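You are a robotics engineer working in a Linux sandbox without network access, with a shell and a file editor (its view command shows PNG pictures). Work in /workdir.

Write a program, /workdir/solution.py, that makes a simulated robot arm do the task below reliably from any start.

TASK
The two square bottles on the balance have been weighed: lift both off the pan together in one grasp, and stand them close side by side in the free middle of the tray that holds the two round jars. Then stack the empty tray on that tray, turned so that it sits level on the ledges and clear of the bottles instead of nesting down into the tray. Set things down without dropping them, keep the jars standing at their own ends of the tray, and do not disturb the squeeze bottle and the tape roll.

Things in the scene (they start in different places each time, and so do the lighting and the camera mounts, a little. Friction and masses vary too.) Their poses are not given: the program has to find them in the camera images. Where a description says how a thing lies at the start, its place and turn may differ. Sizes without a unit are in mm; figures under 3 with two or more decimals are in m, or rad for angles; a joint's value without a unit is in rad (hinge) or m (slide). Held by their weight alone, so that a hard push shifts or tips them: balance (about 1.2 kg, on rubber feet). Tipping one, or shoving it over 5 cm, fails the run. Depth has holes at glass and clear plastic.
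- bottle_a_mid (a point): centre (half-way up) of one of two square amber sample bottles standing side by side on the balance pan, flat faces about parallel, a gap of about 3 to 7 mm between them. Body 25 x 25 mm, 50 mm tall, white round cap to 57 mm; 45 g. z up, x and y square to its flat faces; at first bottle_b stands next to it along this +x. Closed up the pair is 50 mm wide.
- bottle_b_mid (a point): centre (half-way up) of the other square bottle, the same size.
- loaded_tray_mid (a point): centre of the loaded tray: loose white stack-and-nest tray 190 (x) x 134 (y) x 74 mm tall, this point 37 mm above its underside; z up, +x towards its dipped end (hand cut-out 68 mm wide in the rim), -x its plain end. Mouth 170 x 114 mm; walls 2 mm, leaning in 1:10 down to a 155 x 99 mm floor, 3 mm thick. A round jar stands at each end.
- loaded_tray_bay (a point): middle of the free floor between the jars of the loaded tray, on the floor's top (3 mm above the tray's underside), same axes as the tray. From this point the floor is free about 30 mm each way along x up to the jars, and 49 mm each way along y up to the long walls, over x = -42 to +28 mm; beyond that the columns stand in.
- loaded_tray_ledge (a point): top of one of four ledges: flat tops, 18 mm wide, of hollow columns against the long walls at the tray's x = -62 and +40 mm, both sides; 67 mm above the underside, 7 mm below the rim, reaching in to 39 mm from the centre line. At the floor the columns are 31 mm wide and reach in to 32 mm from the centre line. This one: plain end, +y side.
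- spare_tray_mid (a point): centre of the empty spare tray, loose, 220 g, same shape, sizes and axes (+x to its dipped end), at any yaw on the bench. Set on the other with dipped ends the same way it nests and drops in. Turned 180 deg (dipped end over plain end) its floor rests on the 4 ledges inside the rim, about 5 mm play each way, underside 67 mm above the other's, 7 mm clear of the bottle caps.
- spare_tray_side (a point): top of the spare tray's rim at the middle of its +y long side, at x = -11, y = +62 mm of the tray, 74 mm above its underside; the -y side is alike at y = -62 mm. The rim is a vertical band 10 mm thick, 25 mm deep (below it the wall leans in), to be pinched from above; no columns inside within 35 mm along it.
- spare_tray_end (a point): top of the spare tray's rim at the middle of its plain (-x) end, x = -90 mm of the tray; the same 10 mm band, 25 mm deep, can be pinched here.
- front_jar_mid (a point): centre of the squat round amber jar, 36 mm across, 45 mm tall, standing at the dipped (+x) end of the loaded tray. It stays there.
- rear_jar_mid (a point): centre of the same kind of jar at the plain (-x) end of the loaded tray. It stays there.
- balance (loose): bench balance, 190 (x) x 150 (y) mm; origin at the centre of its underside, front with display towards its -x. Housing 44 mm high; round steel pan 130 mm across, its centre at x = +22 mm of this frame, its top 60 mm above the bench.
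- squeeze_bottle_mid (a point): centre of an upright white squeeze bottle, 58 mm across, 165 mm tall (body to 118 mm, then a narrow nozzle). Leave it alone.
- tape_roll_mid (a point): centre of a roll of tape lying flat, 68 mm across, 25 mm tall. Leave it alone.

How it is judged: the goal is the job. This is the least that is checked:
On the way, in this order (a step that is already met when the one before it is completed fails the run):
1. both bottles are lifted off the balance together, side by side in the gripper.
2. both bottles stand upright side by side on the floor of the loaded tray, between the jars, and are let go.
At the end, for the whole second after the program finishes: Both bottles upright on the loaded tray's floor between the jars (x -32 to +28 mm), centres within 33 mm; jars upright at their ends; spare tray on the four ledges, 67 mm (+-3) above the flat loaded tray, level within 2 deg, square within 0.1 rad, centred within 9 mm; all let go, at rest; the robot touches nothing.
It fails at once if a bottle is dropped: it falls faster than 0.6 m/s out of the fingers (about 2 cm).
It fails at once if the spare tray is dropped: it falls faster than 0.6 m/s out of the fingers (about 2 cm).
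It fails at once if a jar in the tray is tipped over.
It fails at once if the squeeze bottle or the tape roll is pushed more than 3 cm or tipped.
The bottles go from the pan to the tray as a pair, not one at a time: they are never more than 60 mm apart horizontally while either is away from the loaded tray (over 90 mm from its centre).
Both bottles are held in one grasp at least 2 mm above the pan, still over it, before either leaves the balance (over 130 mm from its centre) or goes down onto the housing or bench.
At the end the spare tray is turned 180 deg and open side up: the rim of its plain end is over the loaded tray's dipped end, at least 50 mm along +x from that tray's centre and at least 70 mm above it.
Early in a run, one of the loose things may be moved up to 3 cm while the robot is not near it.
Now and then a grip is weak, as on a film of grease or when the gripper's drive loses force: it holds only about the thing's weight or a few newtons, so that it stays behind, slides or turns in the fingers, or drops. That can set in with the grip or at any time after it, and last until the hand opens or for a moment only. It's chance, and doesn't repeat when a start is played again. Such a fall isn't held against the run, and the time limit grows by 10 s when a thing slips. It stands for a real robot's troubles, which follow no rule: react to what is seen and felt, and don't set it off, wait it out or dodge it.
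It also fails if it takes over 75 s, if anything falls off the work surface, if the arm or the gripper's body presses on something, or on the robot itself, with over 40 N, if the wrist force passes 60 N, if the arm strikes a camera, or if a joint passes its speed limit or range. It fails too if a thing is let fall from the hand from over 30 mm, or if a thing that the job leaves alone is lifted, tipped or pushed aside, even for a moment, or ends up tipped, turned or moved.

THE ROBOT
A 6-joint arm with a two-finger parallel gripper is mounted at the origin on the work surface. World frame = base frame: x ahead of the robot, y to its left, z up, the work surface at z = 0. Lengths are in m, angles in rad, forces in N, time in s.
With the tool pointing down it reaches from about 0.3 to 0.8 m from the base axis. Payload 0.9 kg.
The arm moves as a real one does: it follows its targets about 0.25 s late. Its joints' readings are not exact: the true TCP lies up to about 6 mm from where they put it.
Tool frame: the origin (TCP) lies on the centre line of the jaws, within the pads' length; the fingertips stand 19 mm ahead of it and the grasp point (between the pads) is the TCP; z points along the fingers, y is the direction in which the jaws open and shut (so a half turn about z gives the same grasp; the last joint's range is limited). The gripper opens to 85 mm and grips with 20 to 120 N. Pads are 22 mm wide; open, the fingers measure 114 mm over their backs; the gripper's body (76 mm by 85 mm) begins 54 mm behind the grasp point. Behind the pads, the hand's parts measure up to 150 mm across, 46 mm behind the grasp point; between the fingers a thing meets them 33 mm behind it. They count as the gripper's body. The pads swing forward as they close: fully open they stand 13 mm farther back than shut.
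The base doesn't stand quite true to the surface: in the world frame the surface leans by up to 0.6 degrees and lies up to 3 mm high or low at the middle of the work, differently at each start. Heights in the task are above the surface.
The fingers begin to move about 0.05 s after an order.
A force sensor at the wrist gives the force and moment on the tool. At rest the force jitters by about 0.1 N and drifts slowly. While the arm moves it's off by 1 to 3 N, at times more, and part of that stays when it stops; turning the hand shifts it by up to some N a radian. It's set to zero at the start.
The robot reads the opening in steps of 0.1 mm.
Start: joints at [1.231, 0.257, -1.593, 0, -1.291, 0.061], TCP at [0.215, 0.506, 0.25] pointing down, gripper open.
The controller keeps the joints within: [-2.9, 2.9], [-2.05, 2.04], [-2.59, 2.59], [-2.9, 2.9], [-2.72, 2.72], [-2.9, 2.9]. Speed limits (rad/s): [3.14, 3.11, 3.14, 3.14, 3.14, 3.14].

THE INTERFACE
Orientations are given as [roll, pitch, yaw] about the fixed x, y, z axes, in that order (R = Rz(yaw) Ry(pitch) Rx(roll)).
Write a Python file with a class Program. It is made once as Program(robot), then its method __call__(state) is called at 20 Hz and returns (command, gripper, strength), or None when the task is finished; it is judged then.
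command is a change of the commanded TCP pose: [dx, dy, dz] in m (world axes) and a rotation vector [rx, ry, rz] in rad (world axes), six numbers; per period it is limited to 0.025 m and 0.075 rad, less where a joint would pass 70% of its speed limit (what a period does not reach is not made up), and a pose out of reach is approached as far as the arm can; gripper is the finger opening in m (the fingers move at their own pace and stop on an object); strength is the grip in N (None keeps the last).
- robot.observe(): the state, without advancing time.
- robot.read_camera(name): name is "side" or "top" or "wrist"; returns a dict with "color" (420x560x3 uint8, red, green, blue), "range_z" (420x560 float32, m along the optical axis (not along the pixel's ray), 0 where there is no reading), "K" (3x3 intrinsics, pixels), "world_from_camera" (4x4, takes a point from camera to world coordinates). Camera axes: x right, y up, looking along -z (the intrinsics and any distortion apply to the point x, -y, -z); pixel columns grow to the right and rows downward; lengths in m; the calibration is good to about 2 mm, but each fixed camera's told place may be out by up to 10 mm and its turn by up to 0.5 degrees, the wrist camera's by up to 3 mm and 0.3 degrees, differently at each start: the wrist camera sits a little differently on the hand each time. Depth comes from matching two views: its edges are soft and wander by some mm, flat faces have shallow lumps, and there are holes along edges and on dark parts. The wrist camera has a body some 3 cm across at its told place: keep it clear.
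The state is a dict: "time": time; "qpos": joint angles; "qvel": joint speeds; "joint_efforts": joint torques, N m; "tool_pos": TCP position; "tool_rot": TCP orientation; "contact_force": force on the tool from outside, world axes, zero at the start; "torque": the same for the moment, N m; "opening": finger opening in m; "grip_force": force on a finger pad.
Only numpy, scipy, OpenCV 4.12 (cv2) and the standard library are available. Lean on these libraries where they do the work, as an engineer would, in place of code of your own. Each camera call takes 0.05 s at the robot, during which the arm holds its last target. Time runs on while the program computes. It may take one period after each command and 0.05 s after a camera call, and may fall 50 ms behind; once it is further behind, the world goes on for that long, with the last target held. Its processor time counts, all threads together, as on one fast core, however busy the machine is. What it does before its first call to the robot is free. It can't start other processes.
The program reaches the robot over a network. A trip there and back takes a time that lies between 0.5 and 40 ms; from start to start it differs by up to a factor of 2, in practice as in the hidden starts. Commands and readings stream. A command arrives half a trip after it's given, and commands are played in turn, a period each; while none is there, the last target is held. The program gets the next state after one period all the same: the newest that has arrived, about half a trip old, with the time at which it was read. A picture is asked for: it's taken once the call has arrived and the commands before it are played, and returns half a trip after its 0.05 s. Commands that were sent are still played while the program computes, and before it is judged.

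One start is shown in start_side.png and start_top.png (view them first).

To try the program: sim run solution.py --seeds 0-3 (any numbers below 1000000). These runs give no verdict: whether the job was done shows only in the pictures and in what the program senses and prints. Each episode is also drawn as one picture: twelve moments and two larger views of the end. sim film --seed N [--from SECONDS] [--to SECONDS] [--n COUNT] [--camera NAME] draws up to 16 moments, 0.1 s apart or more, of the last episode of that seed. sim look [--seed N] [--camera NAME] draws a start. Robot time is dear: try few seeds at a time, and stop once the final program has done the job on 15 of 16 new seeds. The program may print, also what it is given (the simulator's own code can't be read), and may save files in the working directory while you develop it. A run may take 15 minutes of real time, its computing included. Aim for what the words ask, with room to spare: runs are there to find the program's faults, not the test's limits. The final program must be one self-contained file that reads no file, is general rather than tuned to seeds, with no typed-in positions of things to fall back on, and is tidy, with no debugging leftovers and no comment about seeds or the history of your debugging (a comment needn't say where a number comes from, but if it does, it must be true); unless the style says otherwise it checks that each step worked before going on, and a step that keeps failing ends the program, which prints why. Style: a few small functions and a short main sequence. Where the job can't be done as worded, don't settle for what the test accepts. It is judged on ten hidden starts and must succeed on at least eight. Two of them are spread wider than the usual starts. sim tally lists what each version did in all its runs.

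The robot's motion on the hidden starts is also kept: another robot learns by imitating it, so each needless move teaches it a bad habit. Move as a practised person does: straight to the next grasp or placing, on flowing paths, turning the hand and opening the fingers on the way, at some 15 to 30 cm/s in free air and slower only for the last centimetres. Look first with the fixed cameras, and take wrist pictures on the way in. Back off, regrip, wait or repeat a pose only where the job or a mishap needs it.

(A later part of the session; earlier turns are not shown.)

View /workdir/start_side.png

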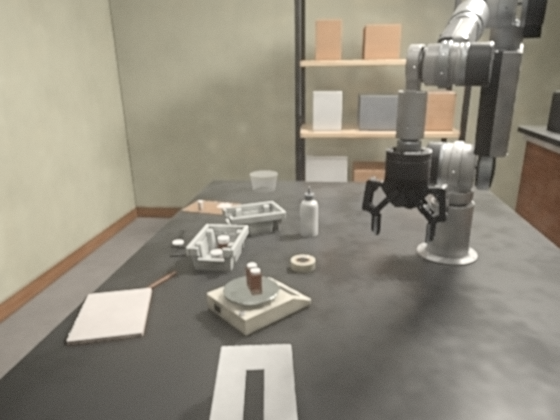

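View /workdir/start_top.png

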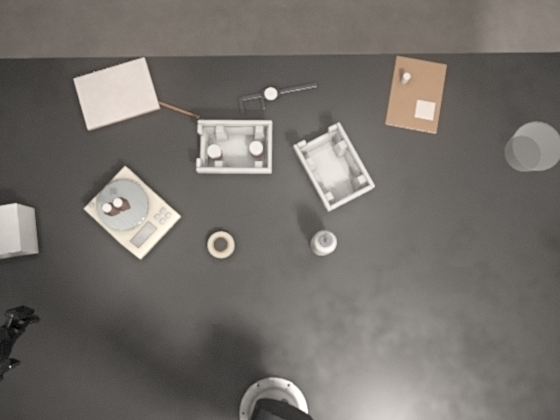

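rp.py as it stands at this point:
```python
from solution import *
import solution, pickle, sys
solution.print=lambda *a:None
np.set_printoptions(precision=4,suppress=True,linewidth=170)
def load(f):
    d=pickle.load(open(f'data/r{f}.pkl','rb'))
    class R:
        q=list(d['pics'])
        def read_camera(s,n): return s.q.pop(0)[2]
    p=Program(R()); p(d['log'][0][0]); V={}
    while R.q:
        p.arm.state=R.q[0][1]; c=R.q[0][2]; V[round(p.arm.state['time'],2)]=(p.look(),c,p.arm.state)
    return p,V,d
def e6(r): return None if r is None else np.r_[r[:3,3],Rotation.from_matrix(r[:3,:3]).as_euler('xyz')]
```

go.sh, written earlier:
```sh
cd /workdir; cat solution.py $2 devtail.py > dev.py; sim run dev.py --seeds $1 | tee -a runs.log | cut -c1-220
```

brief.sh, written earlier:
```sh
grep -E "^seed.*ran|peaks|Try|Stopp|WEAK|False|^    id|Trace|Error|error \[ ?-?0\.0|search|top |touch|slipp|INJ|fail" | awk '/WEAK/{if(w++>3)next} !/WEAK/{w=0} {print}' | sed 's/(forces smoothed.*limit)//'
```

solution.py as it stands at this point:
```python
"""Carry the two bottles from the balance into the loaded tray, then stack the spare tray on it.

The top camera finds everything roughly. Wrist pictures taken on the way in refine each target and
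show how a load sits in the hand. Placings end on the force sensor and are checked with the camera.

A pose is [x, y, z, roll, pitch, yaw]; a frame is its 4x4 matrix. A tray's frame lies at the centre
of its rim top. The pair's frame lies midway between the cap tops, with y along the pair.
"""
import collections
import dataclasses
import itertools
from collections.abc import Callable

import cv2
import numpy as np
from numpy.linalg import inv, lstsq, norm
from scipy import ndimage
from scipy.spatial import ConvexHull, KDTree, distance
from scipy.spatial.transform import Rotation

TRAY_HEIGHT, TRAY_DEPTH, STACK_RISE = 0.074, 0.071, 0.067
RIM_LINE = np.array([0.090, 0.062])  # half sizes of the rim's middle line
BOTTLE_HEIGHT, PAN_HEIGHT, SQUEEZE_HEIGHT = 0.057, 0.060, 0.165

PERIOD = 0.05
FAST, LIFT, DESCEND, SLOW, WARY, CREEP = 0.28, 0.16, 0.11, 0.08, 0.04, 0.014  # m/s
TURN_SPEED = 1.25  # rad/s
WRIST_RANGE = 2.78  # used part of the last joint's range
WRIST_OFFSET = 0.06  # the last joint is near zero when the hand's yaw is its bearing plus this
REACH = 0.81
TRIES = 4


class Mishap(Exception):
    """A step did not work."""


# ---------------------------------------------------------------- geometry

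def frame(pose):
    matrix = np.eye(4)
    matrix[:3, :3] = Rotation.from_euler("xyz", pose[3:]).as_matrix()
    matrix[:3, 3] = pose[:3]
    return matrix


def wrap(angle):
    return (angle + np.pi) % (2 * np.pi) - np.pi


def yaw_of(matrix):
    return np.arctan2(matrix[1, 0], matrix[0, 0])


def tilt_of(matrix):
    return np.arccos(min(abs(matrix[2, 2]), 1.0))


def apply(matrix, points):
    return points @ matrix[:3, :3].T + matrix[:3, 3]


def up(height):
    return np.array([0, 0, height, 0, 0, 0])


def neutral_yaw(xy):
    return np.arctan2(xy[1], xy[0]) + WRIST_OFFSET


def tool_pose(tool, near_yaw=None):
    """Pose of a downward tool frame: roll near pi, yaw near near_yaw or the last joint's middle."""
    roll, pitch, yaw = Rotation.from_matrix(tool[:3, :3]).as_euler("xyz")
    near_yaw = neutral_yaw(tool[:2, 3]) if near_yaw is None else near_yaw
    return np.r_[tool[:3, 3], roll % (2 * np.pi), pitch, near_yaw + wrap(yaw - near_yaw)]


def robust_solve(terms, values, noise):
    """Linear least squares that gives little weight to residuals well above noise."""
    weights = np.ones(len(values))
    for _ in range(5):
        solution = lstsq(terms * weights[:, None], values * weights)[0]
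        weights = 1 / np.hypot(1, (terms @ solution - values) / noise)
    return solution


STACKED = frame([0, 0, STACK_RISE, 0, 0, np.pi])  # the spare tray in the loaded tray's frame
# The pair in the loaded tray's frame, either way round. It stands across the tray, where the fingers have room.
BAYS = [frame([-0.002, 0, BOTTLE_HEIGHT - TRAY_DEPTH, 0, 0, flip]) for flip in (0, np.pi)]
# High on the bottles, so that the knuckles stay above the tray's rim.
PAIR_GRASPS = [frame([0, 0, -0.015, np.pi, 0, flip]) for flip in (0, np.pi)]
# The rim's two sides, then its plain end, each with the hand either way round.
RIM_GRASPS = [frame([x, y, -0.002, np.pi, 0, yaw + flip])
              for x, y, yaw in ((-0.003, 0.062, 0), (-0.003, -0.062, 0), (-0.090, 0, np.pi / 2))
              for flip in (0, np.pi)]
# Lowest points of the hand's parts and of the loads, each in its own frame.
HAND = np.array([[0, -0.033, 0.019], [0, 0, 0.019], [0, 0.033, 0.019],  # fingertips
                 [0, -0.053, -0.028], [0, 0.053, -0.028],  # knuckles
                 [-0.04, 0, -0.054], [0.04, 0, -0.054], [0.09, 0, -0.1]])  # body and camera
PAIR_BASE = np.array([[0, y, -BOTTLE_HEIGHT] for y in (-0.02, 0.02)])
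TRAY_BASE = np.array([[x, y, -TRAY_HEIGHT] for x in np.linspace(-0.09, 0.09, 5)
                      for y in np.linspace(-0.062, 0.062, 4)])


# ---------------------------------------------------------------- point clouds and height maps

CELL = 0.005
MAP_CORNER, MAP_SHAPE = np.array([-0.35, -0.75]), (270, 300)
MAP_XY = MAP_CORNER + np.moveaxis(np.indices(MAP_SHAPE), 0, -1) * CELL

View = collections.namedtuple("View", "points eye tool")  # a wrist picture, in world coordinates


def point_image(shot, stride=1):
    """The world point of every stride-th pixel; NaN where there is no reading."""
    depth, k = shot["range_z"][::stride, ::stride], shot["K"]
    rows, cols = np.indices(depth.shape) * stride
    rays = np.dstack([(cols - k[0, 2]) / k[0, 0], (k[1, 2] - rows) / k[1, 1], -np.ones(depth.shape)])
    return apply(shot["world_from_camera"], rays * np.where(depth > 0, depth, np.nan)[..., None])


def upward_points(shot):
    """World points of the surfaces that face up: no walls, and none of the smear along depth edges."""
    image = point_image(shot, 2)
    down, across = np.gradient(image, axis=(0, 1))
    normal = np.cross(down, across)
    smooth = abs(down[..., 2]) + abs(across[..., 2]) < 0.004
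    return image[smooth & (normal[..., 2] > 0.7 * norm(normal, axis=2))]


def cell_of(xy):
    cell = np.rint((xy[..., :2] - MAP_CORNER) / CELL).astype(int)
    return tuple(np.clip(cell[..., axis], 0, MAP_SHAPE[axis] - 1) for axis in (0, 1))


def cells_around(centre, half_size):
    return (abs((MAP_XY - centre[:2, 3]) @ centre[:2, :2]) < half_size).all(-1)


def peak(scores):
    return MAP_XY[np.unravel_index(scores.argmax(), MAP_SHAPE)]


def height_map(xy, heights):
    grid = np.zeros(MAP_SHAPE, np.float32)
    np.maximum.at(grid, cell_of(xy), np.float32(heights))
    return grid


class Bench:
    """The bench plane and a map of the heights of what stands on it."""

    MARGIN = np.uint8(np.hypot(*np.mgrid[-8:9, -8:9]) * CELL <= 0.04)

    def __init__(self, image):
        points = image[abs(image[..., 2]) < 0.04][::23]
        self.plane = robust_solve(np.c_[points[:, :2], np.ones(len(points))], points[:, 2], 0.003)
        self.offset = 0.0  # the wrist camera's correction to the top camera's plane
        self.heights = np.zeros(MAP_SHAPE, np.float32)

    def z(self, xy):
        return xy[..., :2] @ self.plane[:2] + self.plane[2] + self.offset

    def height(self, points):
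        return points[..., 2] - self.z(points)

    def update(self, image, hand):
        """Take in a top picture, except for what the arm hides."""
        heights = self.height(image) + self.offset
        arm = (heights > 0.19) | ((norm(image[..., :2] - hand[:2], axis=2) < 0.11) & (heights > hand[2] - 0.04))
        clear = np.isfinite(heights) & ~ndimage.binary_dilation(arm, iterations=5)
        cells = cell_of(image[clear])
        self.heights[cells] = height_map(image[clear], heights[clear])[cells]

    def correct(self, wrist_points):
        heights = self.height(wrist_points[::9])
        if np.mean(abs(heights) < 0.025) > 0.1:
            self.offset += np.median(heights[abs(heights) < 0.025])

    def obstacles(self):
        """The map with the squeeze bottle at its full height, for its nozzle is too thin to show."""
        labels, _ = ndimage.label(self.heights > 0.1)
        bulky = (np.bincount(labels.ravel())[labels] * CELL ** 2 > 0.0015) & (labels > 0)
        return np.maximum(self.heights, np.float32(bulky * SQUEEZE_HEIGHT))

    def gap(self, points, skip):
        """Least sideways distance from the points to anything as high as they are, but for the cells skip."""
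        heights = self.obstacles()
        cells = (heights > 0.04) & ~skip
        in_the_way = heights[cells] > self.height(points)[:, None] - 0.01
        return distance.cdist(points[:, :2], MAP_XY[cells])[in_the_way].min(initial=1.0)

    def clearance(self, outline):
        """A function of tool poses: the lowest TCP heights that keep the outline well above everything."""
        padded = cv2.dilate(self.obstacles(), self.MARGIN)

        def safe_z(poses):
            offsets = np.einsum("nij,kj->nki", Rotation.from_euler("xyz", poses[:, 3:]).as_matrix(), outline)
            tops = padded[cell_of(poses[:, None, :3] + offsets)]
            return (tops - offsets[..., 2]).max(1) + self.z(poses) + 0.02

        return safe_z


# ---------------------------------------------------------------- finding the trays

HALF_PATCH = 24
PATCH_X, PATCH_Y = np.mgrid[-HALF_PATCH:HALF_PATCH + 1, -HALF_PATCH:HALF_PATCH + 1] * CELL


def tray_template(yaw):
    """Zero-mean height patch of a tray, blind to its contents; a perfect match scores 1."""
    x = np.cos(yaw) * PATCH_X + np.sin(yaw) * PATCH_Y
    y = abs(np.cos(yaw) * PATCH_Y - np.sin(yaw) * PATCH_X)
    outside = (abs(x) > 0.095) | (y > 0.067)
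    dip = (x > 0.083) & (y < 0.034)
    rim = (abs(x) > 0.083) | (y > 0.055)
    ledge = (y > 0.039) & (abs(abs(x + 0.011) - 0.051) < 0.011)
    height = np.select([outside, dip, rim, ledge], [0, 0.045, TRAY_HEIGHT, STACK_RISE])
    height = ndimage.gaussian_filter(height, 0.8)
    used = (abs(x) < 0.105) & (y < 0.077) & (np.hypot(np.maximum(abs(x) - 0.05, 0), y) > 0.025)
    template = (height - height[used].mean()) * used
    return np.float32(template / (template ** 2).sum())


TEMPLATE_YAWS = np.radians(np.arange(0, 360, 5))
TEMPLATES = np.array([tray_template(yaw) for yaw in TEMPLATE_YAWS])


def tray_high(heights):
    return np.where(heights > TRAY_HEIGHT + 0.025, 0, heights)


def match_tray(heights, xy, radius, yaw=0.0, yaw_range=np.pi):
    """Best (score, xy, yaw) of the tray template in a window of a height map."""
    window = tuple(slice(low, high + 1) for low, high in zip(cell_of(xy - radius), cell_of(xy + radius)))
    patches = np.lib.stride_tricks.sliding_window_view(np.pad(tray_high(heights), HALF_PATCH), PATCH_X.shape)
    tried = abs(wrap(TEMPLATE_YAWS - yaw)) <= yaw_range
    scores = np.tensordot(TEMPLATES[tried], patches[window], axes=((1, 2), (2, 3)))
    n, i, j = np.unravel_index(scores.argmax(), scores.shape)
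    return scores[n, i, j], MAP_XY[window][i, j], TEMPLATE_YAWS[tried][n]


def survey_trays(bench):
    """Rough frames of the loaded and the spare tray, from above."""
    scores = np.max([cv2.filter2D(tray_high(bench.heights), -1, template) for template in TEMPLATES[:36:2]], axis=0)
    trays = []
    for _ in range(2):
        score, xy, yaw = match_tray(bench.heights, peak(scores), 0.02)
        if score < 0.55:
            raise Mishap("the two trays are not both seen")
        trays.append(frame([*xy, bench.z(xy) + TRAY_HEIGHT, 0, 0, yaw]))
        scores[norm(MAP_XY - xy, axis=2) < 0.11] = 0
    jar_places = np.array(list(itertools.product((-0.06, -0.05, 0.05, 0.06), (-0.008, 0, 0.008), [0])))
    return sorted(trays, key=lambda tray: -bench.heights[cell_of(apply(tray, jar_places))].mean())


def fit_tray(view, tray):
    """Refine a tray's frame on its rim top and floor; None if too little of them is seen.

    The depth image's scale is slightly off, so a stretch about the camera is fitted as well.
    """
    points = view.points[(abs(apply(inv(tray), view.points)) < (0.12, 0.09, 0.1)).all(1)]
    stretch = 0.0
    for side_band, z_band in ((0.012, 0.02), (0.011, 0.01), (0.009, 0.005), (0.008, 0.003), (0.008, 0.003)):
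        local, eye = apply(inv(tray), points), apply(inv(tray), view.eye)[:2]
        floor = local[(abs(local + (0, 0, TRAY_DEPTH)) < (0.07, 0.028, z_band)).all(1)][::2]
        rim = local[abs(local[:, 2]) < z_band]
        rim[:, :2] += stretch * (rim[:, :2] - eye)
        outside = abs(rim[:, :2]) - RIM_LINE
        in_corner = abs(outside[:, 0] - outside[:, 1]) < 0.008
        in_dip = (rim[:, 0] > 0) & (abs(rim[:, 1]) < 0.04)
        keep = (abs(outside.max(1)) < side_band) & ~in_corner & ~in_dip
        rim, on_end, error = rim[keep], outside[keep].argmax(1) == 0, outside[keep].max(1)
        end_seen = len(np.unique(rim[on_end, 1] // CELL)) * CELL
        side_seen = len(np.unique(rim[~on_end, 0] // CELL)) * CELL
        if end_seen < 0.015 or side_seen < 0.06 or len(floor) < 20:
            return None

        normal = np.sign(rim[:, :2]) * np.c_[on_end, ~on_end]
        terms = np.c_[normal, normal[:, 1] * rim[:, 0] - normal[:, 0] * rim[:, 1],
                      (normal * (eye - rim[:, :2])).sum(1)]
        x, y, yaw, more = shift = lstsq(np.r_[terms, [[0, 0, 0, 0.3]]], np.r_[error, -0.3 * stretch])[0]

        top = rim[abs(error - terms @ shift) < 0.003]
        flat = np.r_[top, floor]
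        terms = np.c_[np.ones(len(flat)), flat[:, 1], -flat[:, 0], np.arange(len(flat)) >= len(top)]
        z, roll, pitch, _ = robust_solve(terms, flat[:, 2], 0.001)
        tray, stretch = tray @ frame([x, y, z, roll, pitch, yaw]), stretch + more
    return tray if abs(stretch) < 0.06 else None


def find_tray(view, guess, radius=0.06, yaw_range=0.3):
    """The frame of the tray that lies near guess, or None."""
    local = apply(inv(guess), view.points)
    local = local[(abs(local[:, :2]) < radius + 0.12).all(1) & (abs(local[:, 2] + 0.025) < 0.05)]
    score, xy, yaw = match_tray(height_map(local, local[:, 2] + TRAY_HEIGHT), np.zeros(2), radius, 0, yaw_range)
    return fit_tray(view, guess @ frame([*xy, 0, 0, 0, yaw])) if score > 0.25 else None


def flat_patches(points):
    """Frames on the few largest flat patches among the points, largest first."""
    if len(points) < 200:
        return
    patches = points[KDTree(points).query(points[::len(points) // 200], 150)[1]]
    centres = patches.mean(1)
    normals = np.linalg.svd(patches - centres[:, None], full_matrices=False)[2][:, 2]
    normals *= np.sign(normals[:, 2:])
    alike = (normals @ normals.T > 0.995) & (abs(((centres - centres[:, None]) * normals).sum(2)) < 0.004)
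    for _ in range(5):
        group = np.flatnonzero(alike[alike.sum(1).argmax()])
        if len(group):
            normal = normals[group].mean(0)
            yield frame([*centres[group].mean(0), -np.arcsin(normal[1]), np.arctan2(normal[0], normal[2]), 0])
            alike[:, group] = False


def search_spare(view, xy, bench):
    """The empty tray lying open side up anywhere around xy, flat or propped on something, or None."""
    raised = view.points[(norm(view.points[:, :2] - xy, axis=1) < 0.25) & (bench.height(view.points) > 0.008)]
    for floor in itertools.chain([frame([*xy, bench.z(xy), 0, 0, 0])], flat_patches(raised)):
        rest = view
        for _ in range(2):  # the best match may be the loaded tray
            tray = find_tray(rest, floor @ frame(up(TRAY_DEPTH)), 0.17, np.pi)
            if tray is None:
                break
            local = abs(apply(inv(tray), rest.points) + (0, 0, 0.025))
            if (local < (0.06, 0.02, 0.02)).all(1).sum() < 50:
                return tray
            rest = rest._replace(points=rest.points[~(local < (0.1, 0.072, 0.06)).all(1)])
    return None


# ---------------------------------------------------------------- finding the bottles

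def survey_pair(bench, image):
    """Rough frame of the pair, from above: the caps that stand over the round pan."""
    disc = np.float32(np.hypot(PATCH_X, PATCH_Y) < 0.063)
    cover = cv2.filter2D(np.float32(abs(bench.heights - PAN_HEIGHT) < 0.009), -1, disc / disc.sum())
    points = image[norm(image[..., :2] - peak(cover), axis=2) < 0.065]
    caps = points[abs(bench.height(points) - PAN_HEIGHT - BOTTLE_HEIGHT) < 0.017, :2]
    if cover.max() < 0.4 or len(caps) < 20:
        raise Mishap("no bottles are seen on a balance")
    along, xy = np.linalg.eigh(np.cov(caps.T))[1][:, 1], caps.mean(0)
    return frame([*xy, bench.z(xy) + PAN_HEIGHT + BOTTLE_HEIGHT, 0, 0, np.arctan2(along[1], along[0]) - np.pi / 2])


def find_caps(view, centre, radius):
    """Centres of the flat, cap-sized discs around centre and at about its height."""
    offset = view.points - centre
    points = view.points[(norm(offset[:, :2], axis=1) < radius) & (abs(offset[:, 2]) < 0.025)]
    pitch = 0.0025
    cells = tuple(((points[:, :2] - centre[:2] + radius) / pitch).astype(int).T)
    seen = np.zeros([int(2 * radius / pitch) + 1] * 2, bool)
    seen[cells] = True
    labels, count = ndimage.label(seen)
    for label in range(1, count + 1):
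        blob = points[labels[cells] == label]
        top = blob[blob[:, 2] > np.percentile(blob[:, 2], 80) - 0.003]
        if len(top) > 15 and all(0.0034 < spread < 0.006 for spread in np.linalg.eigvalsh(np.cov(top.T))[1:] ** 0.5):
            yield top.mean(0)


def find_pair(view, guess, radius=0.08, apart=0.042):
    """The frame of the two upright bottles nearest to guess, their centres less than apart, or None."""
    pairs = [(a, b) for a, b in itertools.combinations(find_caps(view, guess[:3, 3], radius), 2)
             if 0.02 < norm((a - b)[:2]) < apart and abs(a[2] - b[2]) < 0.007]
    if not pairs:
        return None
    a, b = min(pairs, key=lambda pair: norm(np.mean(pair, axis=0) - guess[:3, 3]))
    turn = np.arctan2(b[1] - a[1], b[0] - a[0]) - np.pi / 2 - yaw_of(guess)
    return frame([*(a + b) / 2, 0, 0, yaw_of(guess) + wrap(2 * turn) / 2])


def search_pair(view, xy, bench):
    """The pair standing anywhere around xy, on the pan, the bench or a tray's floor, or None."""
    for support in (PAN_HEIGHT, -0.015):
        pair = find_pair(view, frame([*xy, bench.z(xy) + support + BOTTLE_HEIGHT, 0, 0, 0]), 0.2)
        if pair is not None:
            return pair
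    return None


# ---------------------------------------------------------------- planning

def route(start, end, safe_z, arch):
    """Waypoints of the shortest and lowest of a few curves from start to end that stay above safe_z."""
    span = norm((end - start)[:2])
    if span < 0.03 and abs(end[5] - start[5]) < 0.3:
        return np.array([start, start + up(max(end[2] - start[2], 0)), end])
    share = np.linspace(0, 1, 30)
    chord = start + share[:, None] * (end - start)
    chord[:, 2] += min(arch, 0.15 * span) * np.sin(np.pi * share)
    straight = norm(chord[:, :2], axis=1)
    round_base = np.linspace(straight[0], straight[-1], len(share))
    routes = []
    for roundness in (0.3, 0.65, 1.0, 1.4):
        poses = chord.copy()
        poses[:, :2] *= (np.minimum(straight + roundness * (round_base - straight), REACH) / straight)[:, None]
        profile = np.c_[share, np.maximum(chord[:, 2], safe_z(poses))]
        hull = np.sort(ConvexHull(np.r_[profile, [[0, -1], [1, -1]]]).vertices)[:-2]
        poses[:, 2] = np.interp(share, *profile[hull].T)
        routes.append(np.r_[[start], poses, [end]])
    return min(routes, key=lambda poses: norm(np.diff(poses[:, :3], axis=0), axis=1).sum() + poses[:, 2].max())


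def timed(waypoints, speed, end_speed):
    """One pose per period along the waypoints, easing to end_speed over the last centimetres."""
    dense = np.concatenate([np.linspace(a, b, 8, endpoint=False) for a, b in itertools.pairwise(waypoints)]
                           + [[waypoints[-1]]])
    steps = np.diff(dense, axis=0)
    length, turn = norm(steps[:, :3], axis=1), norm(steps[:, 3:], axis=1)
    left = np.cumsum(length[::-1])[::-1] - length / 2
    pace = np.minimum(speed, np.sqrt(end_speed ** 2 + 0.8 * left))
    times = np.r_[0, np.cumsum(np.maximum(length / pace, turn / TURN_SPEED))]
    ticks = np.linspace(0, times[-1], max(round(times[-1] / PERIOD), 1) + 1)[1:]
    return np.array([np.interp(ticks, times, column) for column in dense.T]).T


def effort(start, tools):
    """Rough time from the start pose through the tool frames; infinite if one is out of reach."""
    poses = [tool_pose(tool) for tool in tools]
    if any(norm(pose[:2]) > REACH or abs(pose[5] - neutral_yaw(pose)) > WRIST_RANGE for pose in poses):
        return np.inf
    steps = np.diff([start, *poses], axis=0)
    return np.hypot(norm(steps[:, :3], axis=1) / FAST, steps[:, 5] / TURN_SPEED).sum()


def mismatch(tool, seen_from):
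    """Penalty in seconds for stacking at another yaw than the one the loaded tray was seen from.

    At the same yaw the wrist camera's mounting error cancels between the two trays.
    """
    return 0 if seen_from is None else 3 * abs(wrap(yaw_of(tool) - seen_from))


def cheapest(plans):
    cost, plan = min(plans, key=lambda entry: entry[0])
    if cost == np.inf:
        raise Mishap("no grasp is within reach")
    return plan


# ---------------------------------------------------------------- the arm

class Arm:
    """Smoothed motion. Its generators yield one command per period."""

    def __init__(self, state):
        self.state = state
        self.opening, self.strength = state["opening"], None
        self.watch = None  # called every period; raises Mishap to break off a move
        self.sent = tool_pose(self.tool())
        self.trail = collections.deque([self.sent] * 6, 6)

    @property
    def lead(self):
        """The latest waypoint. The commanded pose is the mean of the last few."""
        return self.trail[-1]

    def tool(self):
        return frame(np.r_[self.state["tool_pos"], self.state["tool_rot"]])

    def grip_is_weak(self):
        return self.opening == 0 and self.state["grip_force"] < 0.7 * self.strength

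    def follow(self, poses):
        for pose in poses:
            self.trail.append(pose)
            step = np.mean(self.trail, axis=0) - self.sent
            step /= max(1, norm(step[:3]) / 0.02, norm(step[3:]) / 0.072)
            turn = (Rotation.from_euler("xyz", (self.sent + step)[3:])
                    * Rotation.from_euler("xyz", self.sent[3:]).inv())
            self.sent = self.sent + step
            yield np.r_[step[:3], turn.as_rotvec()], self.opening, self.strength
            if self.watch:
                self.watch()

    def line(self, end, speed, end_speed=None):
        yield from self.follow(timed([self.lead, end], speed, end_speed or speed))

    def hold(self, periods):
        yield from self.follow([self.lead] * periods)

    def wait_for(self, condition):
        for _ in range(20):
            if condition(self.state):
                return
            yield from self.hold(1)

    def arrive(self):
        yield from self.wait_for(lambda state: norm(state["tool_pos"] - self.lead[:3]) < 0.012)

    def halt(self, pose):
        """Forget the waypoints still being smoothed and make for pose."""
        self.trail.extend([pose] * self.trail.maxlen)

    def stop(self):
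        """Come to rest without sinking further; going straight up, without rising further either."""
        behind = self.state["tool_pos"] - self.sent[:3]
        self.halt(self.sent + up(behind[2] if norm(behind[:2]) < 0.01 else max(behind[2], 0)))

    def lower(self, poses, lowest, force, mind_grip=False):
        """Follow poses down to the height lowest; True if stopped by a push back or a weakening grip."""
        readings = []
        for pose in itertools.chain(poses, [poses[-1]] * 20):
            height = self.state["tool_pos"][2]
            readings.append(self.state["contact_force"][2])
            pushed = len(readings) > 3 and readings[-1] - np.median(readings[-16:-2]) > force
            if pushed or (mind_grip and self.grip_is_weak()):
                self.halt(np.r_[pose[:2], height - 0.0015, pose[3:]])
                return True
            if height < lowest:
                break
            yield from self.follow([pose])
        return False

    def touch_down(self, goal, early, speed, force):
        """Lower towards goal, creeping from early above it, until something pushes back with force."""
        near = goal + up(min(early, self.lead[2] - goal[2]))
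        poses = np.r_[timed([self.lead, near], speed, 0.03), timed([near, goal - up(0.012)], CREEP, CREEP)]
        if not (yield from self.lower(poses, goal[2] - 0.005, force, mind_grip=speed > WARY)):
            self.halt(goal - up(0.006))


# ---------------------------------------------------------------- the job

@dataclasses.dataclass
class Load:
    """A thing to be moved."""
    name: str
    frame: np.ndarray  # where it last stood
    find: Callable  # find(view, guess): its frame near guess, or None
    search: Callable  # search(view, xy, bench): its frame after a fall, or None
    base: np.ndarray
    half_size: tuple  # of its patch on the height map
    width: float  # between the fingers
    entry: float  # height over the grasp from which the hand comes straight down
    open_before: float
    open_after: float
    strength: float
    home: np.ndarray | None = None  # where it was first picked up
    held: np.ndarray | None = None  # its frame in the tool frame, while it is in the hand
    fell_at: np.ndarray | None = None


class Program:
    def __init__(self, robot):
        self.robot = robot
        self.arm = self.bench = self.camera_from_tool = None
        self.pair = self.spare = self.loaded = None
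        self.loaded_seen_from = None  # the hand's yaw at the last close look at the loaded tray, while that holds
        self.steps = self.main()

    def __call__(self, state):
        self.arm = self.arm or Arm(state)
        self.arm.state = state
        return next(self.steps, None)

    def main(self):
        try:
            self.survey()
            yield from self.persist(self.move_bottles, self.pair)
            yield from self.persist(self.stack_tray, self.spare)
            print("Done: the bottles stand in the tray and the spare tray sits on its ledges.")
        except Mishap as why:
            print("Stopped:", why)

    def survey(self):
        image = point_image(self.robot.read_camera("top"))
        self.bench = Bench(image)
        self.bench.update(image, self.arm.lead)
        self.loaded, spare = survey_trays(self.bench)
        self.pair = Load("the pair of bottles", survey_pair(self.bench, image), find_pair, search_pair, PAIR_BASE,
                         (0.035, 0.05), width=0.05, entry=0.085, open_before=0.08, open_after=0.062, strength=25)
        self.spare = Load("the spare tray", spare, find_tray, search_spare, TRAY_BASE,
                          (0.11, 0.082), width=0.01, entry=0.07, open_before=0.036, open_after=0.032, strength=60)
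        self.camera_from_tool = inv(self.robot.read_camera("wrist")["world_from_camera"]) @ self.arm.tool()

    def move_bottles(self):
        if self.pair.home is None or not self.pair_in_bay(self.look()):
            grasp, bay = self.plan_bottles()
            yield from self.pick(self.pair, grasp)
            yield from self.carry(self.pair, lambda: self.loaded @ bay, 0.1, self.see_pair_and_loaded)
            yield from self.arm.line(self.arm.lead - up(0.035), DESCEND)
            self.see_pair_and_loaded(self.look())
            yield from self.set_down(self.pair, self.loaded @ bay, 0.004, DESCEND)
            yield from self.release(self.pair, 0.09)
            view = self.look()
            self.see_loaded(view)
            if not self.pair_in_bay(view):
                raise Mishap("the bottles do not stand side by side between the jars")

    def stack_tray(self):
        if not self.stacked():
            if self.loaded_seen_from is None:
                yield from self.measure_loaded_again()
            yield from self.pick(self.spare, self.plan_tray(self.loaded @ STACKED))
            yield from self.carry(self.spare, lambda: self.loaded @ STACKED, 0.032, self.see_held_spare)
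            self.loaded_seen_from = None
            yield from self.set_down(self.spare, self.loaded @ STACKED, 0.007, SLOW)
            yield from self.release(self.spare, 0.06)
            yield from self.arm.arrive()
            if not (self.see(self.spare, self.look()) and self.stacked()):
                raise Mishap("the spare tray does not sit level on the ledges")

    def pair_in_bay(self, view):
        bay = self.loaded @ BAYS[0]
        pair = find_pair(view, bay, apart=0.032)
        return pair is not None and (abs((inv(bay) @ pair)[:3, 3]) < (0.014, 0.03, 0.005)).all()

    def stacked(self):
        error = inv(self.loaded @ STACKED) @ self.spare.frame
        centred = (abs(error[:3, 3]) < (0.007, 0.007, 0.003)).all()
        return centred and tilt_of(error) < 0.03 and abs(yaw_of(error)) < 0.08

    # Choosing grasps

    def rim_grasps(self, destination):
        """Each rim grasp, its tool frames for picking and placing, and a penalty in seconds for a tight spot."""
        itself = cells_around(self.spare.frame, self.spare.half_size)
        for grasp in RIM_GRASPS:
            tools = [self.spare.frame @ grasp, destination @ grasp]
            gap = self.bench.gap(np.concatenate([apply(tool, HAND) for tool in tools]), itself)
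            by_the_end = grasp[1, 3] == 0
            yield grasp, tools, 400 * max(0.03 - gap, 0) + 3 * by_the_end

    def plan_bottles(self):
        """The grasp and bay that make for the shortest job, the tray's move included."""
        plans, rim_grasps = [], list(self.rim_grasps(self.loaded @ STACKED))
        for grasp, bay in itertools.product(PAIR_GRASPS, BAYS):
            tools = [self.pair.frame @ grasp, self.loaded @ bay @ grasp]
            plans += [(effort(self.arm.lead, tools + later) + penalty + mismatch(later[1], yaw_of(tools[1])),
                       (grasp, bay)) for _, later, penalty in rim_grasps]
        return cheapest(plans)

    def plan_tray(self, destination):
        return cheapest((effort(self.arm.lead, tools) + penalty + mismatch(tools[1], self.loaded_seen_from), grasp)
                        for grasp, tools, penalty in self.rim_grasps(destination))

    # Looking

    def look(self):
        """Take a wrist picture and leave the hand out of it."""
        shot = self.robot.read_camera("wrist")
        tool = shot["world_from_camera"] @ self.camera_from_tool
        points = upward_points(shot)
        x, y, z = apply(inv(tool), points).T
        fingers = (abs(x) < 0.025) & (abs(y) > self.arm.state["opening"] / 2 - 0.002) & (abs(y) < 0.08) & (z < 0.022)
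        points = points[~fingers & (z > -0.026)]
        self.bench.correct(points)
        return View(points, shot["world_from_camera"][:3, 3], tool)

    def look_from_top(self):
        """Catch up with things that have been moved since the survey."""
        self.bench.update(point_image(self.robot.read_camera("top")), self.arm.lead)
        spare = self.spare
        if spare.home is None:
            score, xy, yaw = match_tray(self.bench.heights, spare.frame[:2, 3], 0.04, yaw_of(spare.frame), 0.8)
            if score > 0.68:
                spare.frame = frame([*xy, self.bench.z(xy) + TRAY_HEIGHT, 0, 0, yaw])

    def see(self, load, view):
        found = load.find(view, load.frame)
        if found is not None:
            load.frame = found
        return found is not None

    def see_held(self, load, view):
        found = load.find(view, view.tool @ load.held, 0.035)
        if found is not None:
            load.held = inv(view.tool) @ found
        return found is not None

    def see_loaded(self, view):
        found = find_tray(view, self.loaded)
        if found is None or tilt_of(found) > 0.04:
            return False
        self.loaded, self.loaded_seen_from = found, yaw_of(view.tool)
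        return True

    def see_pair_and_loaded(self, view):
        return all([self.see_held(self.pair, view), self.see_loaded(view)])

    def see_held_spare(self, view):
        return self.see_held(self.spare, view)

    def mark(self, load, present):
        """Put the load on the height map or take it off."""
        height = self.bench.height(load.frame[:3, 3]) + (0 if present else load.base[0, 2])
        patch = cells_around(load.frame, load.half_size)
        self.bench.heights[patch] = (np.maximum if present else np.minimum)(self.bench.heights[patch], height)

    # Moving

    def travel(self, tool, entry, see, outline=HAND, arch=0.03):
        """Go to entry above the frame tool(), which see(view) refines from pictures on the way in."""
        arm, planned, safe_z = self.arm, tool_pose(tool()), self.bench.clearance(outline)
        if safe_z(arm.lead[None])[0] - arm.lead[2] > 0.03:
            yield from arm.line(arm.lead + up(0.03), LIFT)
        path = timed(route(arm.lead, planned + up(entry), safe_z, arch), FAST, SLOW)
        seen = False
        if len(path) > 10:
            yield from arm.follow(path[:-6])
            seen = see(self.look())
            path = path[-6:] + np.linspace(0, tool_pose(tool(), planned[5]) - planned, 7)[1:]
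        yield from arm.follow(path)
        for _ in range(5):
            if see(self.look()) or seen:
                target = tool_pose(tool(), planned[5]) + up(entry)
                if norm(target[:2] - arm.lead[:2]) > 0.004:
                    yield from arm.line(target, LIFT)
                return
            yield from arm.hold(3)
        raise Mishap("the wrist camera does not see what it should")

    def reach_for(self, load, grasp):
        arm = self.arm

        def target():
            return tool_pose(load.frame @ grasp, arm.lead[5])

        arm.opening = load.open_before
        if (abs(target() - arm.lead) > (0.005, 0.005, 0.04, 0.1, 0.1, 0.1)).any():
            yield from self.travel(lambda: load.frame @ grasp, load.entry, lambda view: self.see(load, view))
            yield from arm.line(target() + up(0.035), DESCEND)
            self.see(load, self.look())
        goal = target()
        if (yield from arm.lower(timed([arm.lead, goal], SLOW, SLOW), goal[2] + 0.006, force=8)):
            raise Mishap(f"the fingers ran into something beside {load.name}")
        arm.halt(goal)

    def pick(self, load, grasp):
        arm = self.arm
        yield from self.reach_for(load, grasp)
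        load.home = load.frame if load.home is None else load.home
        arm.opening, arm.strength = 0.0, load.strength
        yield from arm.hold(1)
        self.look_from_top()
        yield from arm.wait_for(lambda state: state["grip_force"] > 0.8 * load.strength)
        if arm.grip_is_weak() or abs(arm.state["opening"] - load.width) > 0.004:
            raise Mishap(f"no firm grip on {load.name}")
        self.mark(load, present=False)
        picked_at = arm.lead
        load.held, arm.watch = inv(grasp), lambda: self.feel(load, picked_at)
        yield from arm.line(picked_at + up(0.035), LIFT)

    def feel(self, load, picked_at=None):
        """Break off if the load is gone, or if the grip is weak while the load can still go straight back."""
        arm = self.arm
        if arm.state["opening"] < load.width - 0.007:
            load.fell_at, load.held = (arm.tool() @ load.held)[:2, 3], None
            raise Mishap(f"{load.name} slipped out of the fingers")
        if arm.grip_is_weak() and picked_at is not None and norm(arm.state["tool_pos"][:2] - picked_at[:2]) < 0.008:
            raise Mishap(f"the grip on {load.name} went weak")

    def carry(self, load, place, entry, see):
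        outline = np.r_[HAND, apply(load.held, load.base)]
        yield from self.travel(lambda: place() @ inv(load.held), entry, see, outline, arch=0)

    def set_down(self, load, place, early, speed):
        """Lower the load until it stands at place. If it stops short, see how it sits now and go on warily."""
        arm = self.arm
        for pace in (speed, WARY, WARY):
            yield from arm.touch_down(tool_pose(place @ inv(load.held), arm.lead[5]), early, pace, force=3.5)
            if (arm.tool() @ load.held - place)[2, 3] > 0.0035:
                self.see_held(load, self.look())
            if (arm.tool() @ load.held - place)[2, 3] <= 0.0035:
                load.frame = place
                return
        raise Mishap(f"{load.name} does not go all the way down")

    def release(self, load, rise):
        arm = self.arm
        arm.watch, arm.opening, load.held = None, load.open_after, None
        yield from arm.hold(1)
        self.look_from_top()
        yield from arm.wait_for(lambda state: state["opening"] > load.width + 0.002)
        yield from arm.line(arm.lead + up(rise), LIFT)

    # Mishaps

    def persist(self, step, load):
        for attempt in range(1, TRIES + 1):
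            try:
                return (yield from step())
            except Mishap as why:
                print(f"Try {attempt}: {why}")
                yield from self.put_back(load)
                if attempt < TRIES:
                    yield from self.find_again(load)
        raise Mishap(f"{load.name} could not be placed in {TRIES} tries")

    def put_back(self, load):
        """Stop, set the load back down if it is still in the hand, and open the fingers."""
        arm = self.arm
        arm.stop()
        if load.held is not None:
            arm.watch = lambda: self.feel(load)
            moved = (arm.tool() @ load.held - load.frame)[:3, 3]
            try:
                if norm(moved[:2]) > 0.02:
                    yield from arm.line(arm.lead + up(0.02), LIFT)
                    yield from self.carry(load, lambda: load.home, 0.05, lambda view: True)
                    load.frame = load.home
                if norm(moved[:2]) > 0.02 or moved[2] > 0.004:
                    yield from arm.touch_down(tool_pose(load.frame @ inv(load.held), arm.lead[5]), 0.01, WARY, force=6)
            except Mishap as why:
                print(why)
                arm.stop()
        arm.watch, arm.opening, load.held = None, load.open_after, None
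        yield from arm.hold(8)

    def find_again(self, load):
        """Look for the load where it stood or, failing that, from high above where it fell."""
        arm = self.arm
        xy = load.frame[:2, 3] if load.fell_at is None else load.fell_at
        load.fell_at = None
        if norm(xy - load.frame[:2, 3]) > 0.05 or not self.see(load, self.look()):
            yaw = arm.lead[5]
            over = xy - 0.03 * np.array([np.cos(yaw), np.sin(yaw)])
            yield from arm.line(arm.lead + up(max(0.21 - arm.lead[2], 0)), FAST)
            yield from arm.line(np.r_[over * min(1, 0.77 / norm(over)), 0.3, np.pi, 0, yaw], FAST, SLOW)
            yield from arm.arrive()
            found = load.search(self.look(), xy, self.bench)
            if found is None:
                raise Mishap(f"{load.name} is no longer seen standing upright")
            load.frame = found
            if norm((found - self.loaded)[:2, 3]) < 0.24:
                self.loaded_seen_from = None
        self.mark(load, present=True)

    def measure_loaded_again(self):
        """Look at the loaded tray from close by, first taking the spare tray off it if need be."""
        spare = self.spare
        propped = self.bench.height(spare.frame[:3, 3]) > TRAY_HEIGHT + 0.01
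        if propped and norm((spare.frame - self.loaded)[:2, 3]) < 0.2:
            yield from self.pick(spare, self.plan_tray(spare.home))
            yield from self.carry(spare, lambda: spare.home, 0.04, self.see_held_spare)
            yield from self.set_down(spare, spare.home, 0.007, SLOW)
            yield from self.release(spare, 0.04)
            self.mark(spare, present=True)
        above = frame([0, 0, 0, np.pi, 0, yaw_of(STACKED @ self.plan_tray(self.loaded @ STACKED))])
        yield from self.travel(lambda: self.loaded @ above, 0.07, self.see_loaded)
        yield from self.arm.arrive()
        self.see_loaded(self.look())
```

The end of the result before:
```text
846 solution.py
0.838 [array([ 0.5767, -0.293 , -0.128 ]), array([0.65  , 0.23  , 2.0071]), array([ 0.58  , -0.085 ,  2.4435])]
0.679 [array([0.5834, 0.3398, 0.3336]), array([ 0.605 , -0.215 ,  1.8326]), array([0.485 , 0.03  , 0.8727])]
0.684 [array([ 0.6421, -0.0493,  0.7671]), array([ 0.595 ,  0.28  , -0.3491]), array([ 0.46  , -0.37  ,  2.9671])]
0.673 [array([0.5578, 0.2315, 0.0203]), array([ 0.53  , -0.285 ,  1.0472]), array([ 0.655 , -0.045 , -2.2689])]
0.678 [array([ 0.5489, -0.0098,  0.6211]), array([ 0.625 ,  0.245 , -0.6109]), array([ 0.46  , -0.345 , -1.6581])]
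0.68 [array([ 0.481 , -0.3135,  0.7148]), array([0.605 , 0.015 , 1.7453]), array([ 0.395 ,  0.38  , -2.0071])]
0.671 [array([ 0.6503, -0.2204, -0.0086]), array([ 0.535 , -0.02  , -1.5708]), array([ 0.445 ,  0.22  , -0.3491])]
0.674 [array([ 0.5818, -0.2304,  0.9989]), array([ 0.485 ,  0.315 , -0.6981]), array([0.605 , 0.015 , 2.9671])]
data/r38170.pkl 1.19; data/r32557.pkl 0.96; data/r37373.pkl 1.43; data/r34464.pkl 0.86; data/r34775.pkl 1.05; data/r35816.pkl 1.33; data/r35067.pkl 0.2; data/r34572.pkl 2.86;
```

```bash
cd /workdir; python3 - <<'E'
s=open('solution.py').read()
def rep(a,b):
    global s
    assert s.count(a)==1,a
    s=s.replace(a,b)
rep("""    scores = np.max([cv2.filter2D(tray_high(bench.heights), -1, template) for template in TEMPLATES[:36:2]], axis=0)
""","""    coarse = cv2.pyrDown(tray_high(bench.heights))
    scores = cv2.pyrUp(np.max([cv2.filter2D(coarse, -1, cv2.pyrDown(patch)) for patch in TEMPLATES[:36:2]], axis=0))
""")
rep("(0.014, 0.03, 0.005)","(0.014, 0.03, 0.009)")
open('solution.py','w').write(s)
E
OMP_NUM_THREADS=1 python3 - <<'E'
from rp import *
import time,glob
for f in sorted(glob.glob('data/s*.pkl'))+glob.glob('data/r*.pkl'):
    d=pickle.load(open(f,'rb'))
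    if 'pics' in d: d=dict(top=d['pics'][0][2],wrist=d['pics'][1][2],state=d['log'][0][0])
    class R:
        def read_camera(s,n): return d[n]
    p=Program(R()); t=time.process_time(); p(d['state']); t=time.process_time()-t
    c=cv2.pyrDown(tray_high(p.bench.heights)); S=4*cv2.pyrUp(np.max([cv2.filter2D(c,-1,cv2.pyrDown(q)) for q in TEMPLATES[:36:2]],0)); pk=[]
    for k in range(3): xy=peak(S); pk.append(S.max()); S[norm(MAP_XY-xy,axis=2)<.11]=0
    print(round(t,3),np.round(pk,2),[np.r_[f[:2,3],yaw_of(f)] for f in (p.loaded,p.spare.frame)])
E
cat > inj_g.py <<'E'

_Q = Program
class Program(_Q):
    """pair and loaded tray 3 cm from where the survey saw them; bottles stay behind with no sign in the grip force"""
    k = 0
    def survey(s):
        super().survey()
        s.pair.frame[:2, 3] += (-.02, .022); s.loaded[:2, 3] += (.022, -.02)
    def __call__(s, st):
        on = s.pair and s.pair.held is not None and s.k < 13
        if on: st = dict(st, grip_force=27.)
        c = super().__call__(st)
        if on and c is not None:
            s.k += 1; c = (c[0], 0.0505, c[2])
            if s.k == 1: print('INJ stay')
        return c
E
bash go.sh 6 inj_e.py | bash brief.sh;  bash go.sh 9-10 inj_g.py | bash brief.sh
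```

```text
0.399 [0.46 0.45 0.44] [array([0.65  , 0.23  , 2.0071]), array([ 0.58  , -0.085 ,  2.4435])]
0.274 [0.45 0.43 0.3 ] [array([ 0.605 , -0.215 ,  1.8326]), array([0.485 , 0.03  , 0.8727])]
seed 6: ran (1.55 s, 0.19 s of it while the program computed)
  peaks : {'wrist_N': 0.03, 'joint_speed': 0.0}
     0.00 Stopped: the two trays are not both seen
    id 38170
seed 9: ran (1.6 s, 0.24 s of it while the program computed)
  peaks : {'wrist_N': 0.03, 'joint_speed': 0.0}
     0.00 Stopped: the two trays are not both seen
    id 35881
seed 10: ran (26.05 s, 0.35 s of it while the program computed)
  peaks : {'wrist_N': 13.61, 'joint_speed': 0.48}
     3.21 see the pair of bottles False [ 0.43   -0.2652  0.1143]
     5.55 INJ stay
     6.20 WEAK 0.0 0.050456
     6.25 WEAK 0.0 0.050456
     6.30 WEAK 0.0 0.045815
     6.35 WEAK 0.0 0.038437
     6.35 Try 1: the pair of bottles slipped out of the fingers
    14.69 touch 0.0000 q6 0.67
    15.40 bay error [-0.0007 -0.0016 -0.0001]
    23.73 touch 0.0000 q6 0.59
    24.63 stack error [ 0.0007  0.0014  0.0001 -0.0007 -0.0019 -0.0048]
    24.63 Done: the bottles stand in the tray and the spare tray sits on its ledges.
    id 38315
Traceback (most recent call last):
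  File "<stdin>", line 11, in <module>
AttributeError: 'NoneType' object has no attribute 'frame'
```

```bash
cd /workdir; python3 - <<'E'
s=open('solution.py').read()
def rep(a,b):
    global s
    assert s.count(a)==1,a
    s=s.replace(a,b)
rep("""    coarse = cv2.pyrDown(tray_high(bench.heights))
    scores = cv2.pyrUp(np.max([cv2.filter2D(coarse, -1, cv2.pyrDown(patch)) for patch in TEMPLATES[:36:2]], axis=0))
""","""    heights = tray_high(bench.heights)
    scores = np.max([signal.correlate(heights, template, "same", "fft") for template in TEMPLATES[:36:2]], axis=0)
""")
rep("from scipy import ndimage","from scipy import ndimage, signal")
open('solution.py','w').write(s)
E
cat > t11.py <<'E'
from rp import *
import time,glob
for f in sorted(glob.glob('data/s*.pkl'))+glob.glob('data/r*.pkl'):
    d=pickle.load(open(f,'rb'))
    if 'pics' in d: d=dict(top=d['pics'][0][2],state=d['log'][0][0])
    class R:
        def read_camera(s,n): return d['top'] if n=='top' else W
    W=pickle.load(open('data/s0.pkl','rb'))['wrist']
    p=Program(R()); t=time.process_time(); p(d['state']); t=time.process_time()-t
    S=np.max([signal.correlate(tray_high(p.bench.heights),q,'same','fft') for q in TEMPLATES[:36:2]],0); pk=[]
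    for k in range(3): xy=peak(S); pk.append(S.max()); S[norm(MAP_XY-xy,axis=2)<.11]=0
    fl=[match_tray(p.bench.heights,T[:2,3],.015,yaw_of(T),.1)[0]-match_tray(p.bench.heights,T[:2,3],.015,yaw_of(T)+np.pi,.1)[0] for T in (p.loaded,p.spare.frame)]
    disc=np.float32(np.hypot(PATCH_X,PATCH_Y)<.063); cv=cv2.filter2D(np.float32(abs(p.bench.heights-.06)<.009),-1,disc/disc.sum()); c1=cv.max(); cv[norm(MAP_XY-peak(cv),axis=2)<.1]=0
    print(f,round(t,3),np.round(pk,2),'flip',np.round(fl,2),'pan',np.round([c1,cv.max()],2),[norm(f[:2,3]).round(2) for f in (p.pair.frame,p.loaded,p.spare.frame)])
E
OMP_NUM_THREADS=1 python3 t11.py
```

```text
data/s0.pkl 0.393 [0.81 0.79 0.4 ] flip [0.2  0.16] pan [0.83 0.26] [np.float64(0.65), np.float64(0.69), np.float64(0.59)]
data/s1.pkl 0.217 [0.83 0.75 0.32] flip [0.17 0.22] pan [0.8  0.26] [np.float64(0.68), np.float64(0.64), np.float64(0.49)]
data/s2.pkl 0.283 [0.86 0.67 0.38] flip [0.21 0.21] pan [0.82 0.25] [np.float64(0.64), np.float64(0.66), np.float64(0.59)]
data/s3.pkl 0.25 [0.86 0.63 0.35] flip [0.2  0.21] pan [0.83 0.24] [np.float64(0.6), np.float64(0.6), np.float64(0.66)]
data/s4.pkl 0.257 [0.58 0.55 0.31] flip [0.22 0.15] pan [0.85 0.24] [np.float64(0.55), np.float64(0.67), np.float64(0.58)]
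data/s5.pkl 0.249 [0.83 0.6  0.39] flip [0.19 0.23] pan [0.84 0.22] [np.float64(0.57), np.float64(0.61), np.float64(0.55)]
data/s6.pkl 0.219 [0.72 0.56 0.4 ] flip [0.23 0.15] pan [0.82 0.24] [np.float64(0.69), np.float64(0.54), np.float64(0.5)]
data/s7.pkl 0.183 [0.88 0.65 0.38] flip [0.19 0.19] pan [0.82 0.23] [np.float64(0.63), np.float64(0.58), np.float64(0.61)]
data/r38170.pkl 0.193 [0.72 0.56 0.4 ] flip [0.23 0.15] pan [0.82 0.24] [np.float64(0.69), np.float64(0.54), np.float64(0.5)]
data/r32557.pkl 0.182 [0.88 0.65 0.38] flip [0.19 0.19] pan [0.82 0.23] [np.float64(0.63), np.float64(0.58), np.float64(0.61)]
data/r37373.pkl 0.221 [0.83 0.64 0.37] flip [0.21 0.19] pan [0.85 0.3 ] [np.float64(0.61), np.float64(0.6), np.float64(0.62)]
data/r34464.pkl 0.186 [0.58 0.55 0.31] flip [0.22 0.15] pan [0.85 0.24] [np.float64(0.55), np.float64(0.67), np.float64(0.58)]
data/r38315.pkl 0.184 [0.83 0.76 0.4 ] flip [0.19 0.2 ] pan [0.81 0.24] [np.float64(0.53), np.float64(0.6), np.float64(0.53)]
data/r34775.pkl 0.183 [0.83 0.6  0.39] flip [0.19 0.23] pan [0.84 0.22] [np.float64(0.57), np.float64(0.61), np.float64(0.55)]
data/r35816.pkl 0.19 [0.81 0.79 0.4 ] flip [0.2  0.16] pan [0.83 0.26] [np.float64(0.65), np.float64(0.69), np.float64(0.59)]
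data/r35067.pkl 0.18 [0.83 0.75 0.32] flip [0.17 0.22] pan [0.8  0.26] [np.float64(0.68), np.float64(0.64), np.float64(0.49)]
data/r34572.pkl 0.184 [0.86 0.63 0.35] flip [0.2  0.21] pan [0.83 0.24] [np.float64(0.6), np.float64(0.6), np.float64(0.66)]
data/r35881.pkl 0.186 [0.58 0.55 0.4 ] flip [0.22 0.2 ] pan [0.86 0.27] [np.float64(0.45), np.float64(0.56), np.float64(0.65)]
```

```bash
cd /workdir; python3 - <<'E'
s=open('solution.py').read()
a=s.index("    heights = tray_high(bench.heights)\n"); b=s.index("def fit_tray")
s=s[:a]+'''    heights = tray_high(bench.heights)
    scores = np.max([signal.correlate(heights, template, "same", "fft") for template in TEMPLATES[::2]], axis=0)
    jar_places = np.array(list(itertools.product((-0.06, -0.05, 0.05, 0.06), (-0.008, 0, 0.008), [0])))
    trays = []
    for _ in range(5):
        score, xy, yaw = match_tray(heights, peak(scores), 0.02)
        scores[norm(MAP_XY - xy, axis=2) < 0.11] = 0
        if score > 0.55:
            trays.append(frame([*xy, bench.z(xy) + TRAY_HEIGHT, 0, 0, yaw]))
        if len(trays) == 2:
            return sorted(trays, key=lambda tray: -heights[cell_of(apply(tray, jar_places))].mean())
    raise Mishap("the two trays are not both seen")


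'''+s[b:]
open('solution.py','w').write(s)
E
sed -i 's/TEMPLATES\[:36:2\]/TEMPLATES[::2]/' t11.py; OMP_NUM_THREADS=1 python3 t11.py | cut -c1-60 | tee /tmp/o; [ $(wc -l < /tmp/o) -ge 18 ] && { bash go.sh 6 inj_e.py | bash brief.sh;  bash go.sh 9 inj_g.py | bash brief.sh; }
```

```text
data/s0.pkl 0.231 [0.81 0.79 0.4 ] flip [0.2  0.16] pan [0.8
data/s1.pkl 0.224 [0.83 0.75 0.35] flip [0.17 0.22] pan [0.8
data/s2.pkl 0.222 [0.88 0.86 0.38] flip [0.21 0.21] pan [0.8
data/s3.pkl 0.219 [0.86 0.84 0.35] flip [0.2  0.21] pan [0.8
data/s4.pkl 0.224 [0.75 0.75 0.33] flip [0.22 0.15] pan [0.8
data/s5.pkl 0.226 [0.83 0.79 0.39] flip [0.19 0.23] pan [0.8
data/s6.pkl 0.22 [0.87 0.82 0.4 ] flip [0.23 0.15] pan [0.82
data/s7.pkl 0.22 [0.88 0.84 0.38] flip [0.19 0.19] pan [0.82
data/r38170.pkl 0.218 [0.87 0.82 0.4 ] flip [0.23 0.15] pan 
data/r32557.pkl 0.223 [0.88 0.84 0.38] flip [0.19 0.19] pan 
data/r37373.pkl 0.221 [0.85 0.83 0.37] flip [0.21 0.19] pan 
data/r34464.pkl 0.231 [0.75 0.75 0.33] flip [0.22 0.15] pan 
data/r38315.pkl 0.307 [0.83 0.76 0.4 ] flip [0.19 0.2 ] pan 
data/r34775.pkl 0.22 [0.83 0.79 0.39] flip [0.19 0.23] pan [
data/r35816.pkl 0.226 [0.81 0.79 0.4 ] flip [0.2  0.16] pan 
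data/r35067.pkl 0.218 [0.83 0.75 0.35] flip [0.17 0.22] pan 
data/r34572.pkl 0.224 [0.86 0.84 0.35] flip [0.2  0.21] pan 
data/r35881.pkl 0.221 [0.79 0.77 0.4 ] flip [0.22 0.2 ] pan 
seed 6: ran (20.05 s, 0.11 s of it while the program computed)
  peaks : {'wrist_N': 15.41, 'joint_speed': 0.46}
     7.64 INJ drop [ 0.5426 -0.013   0.1278]
     7.74 WEAK 0.0 0.050456
     7.86 WEAK 0.0 0.050456
     7.91 WEAK 0.0 0.050456
     7.96 WEAK 0.0 0.050456
     8.16 Try 1: the pair of bottles slipped out of the fingers
     9.81 bay error [ 0.0026 -0.0049 -0.0006]
    17.77 touch 0.0001 q6 -1.52
    18.68 stack error [-0.0001 -0.0007  0.0001 -0.0015  0.0004  0.0051]
    18.68 Done: the bottles stand in the tray and the spare tray sits on its ledges.
    id 38170
seed 9: ran (31.02 s, 0.24 s of it while the program computed)
  peaks : {'wrist_N': 13.91, 'joint_speed': 0.36}
     4.57 INJ stay
     5.22 WEAK 0.0 0.050456
     5.27 WEAK 0.0 0.050456
     5.32 WEAK 0.0 0.045815
     5.37 WEAK 0.0 0.038437
     5.37 Try 1: the pair of bottles slipped out of the fingers
    13.22 touch -0.0002 q6 0.49
    13.98 bay error [-0.0007 -0.     -0.    ]
    18.62 WEAK 24.313847422599792 0.009401
    18.62 Try 1: the grip on the spare tray went weak
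    18.67 WEAK 14.40772220492363 0.009639
    28.75 touch -0.0001 q6 -2.77
    29.67 stack error [0.0002 0.0011 0.0001 0.0001 0.0065 0.0033]
    29.67 Done: the bottles stand in the tray and the spare tray sits on its ledges.
    id 35881
```

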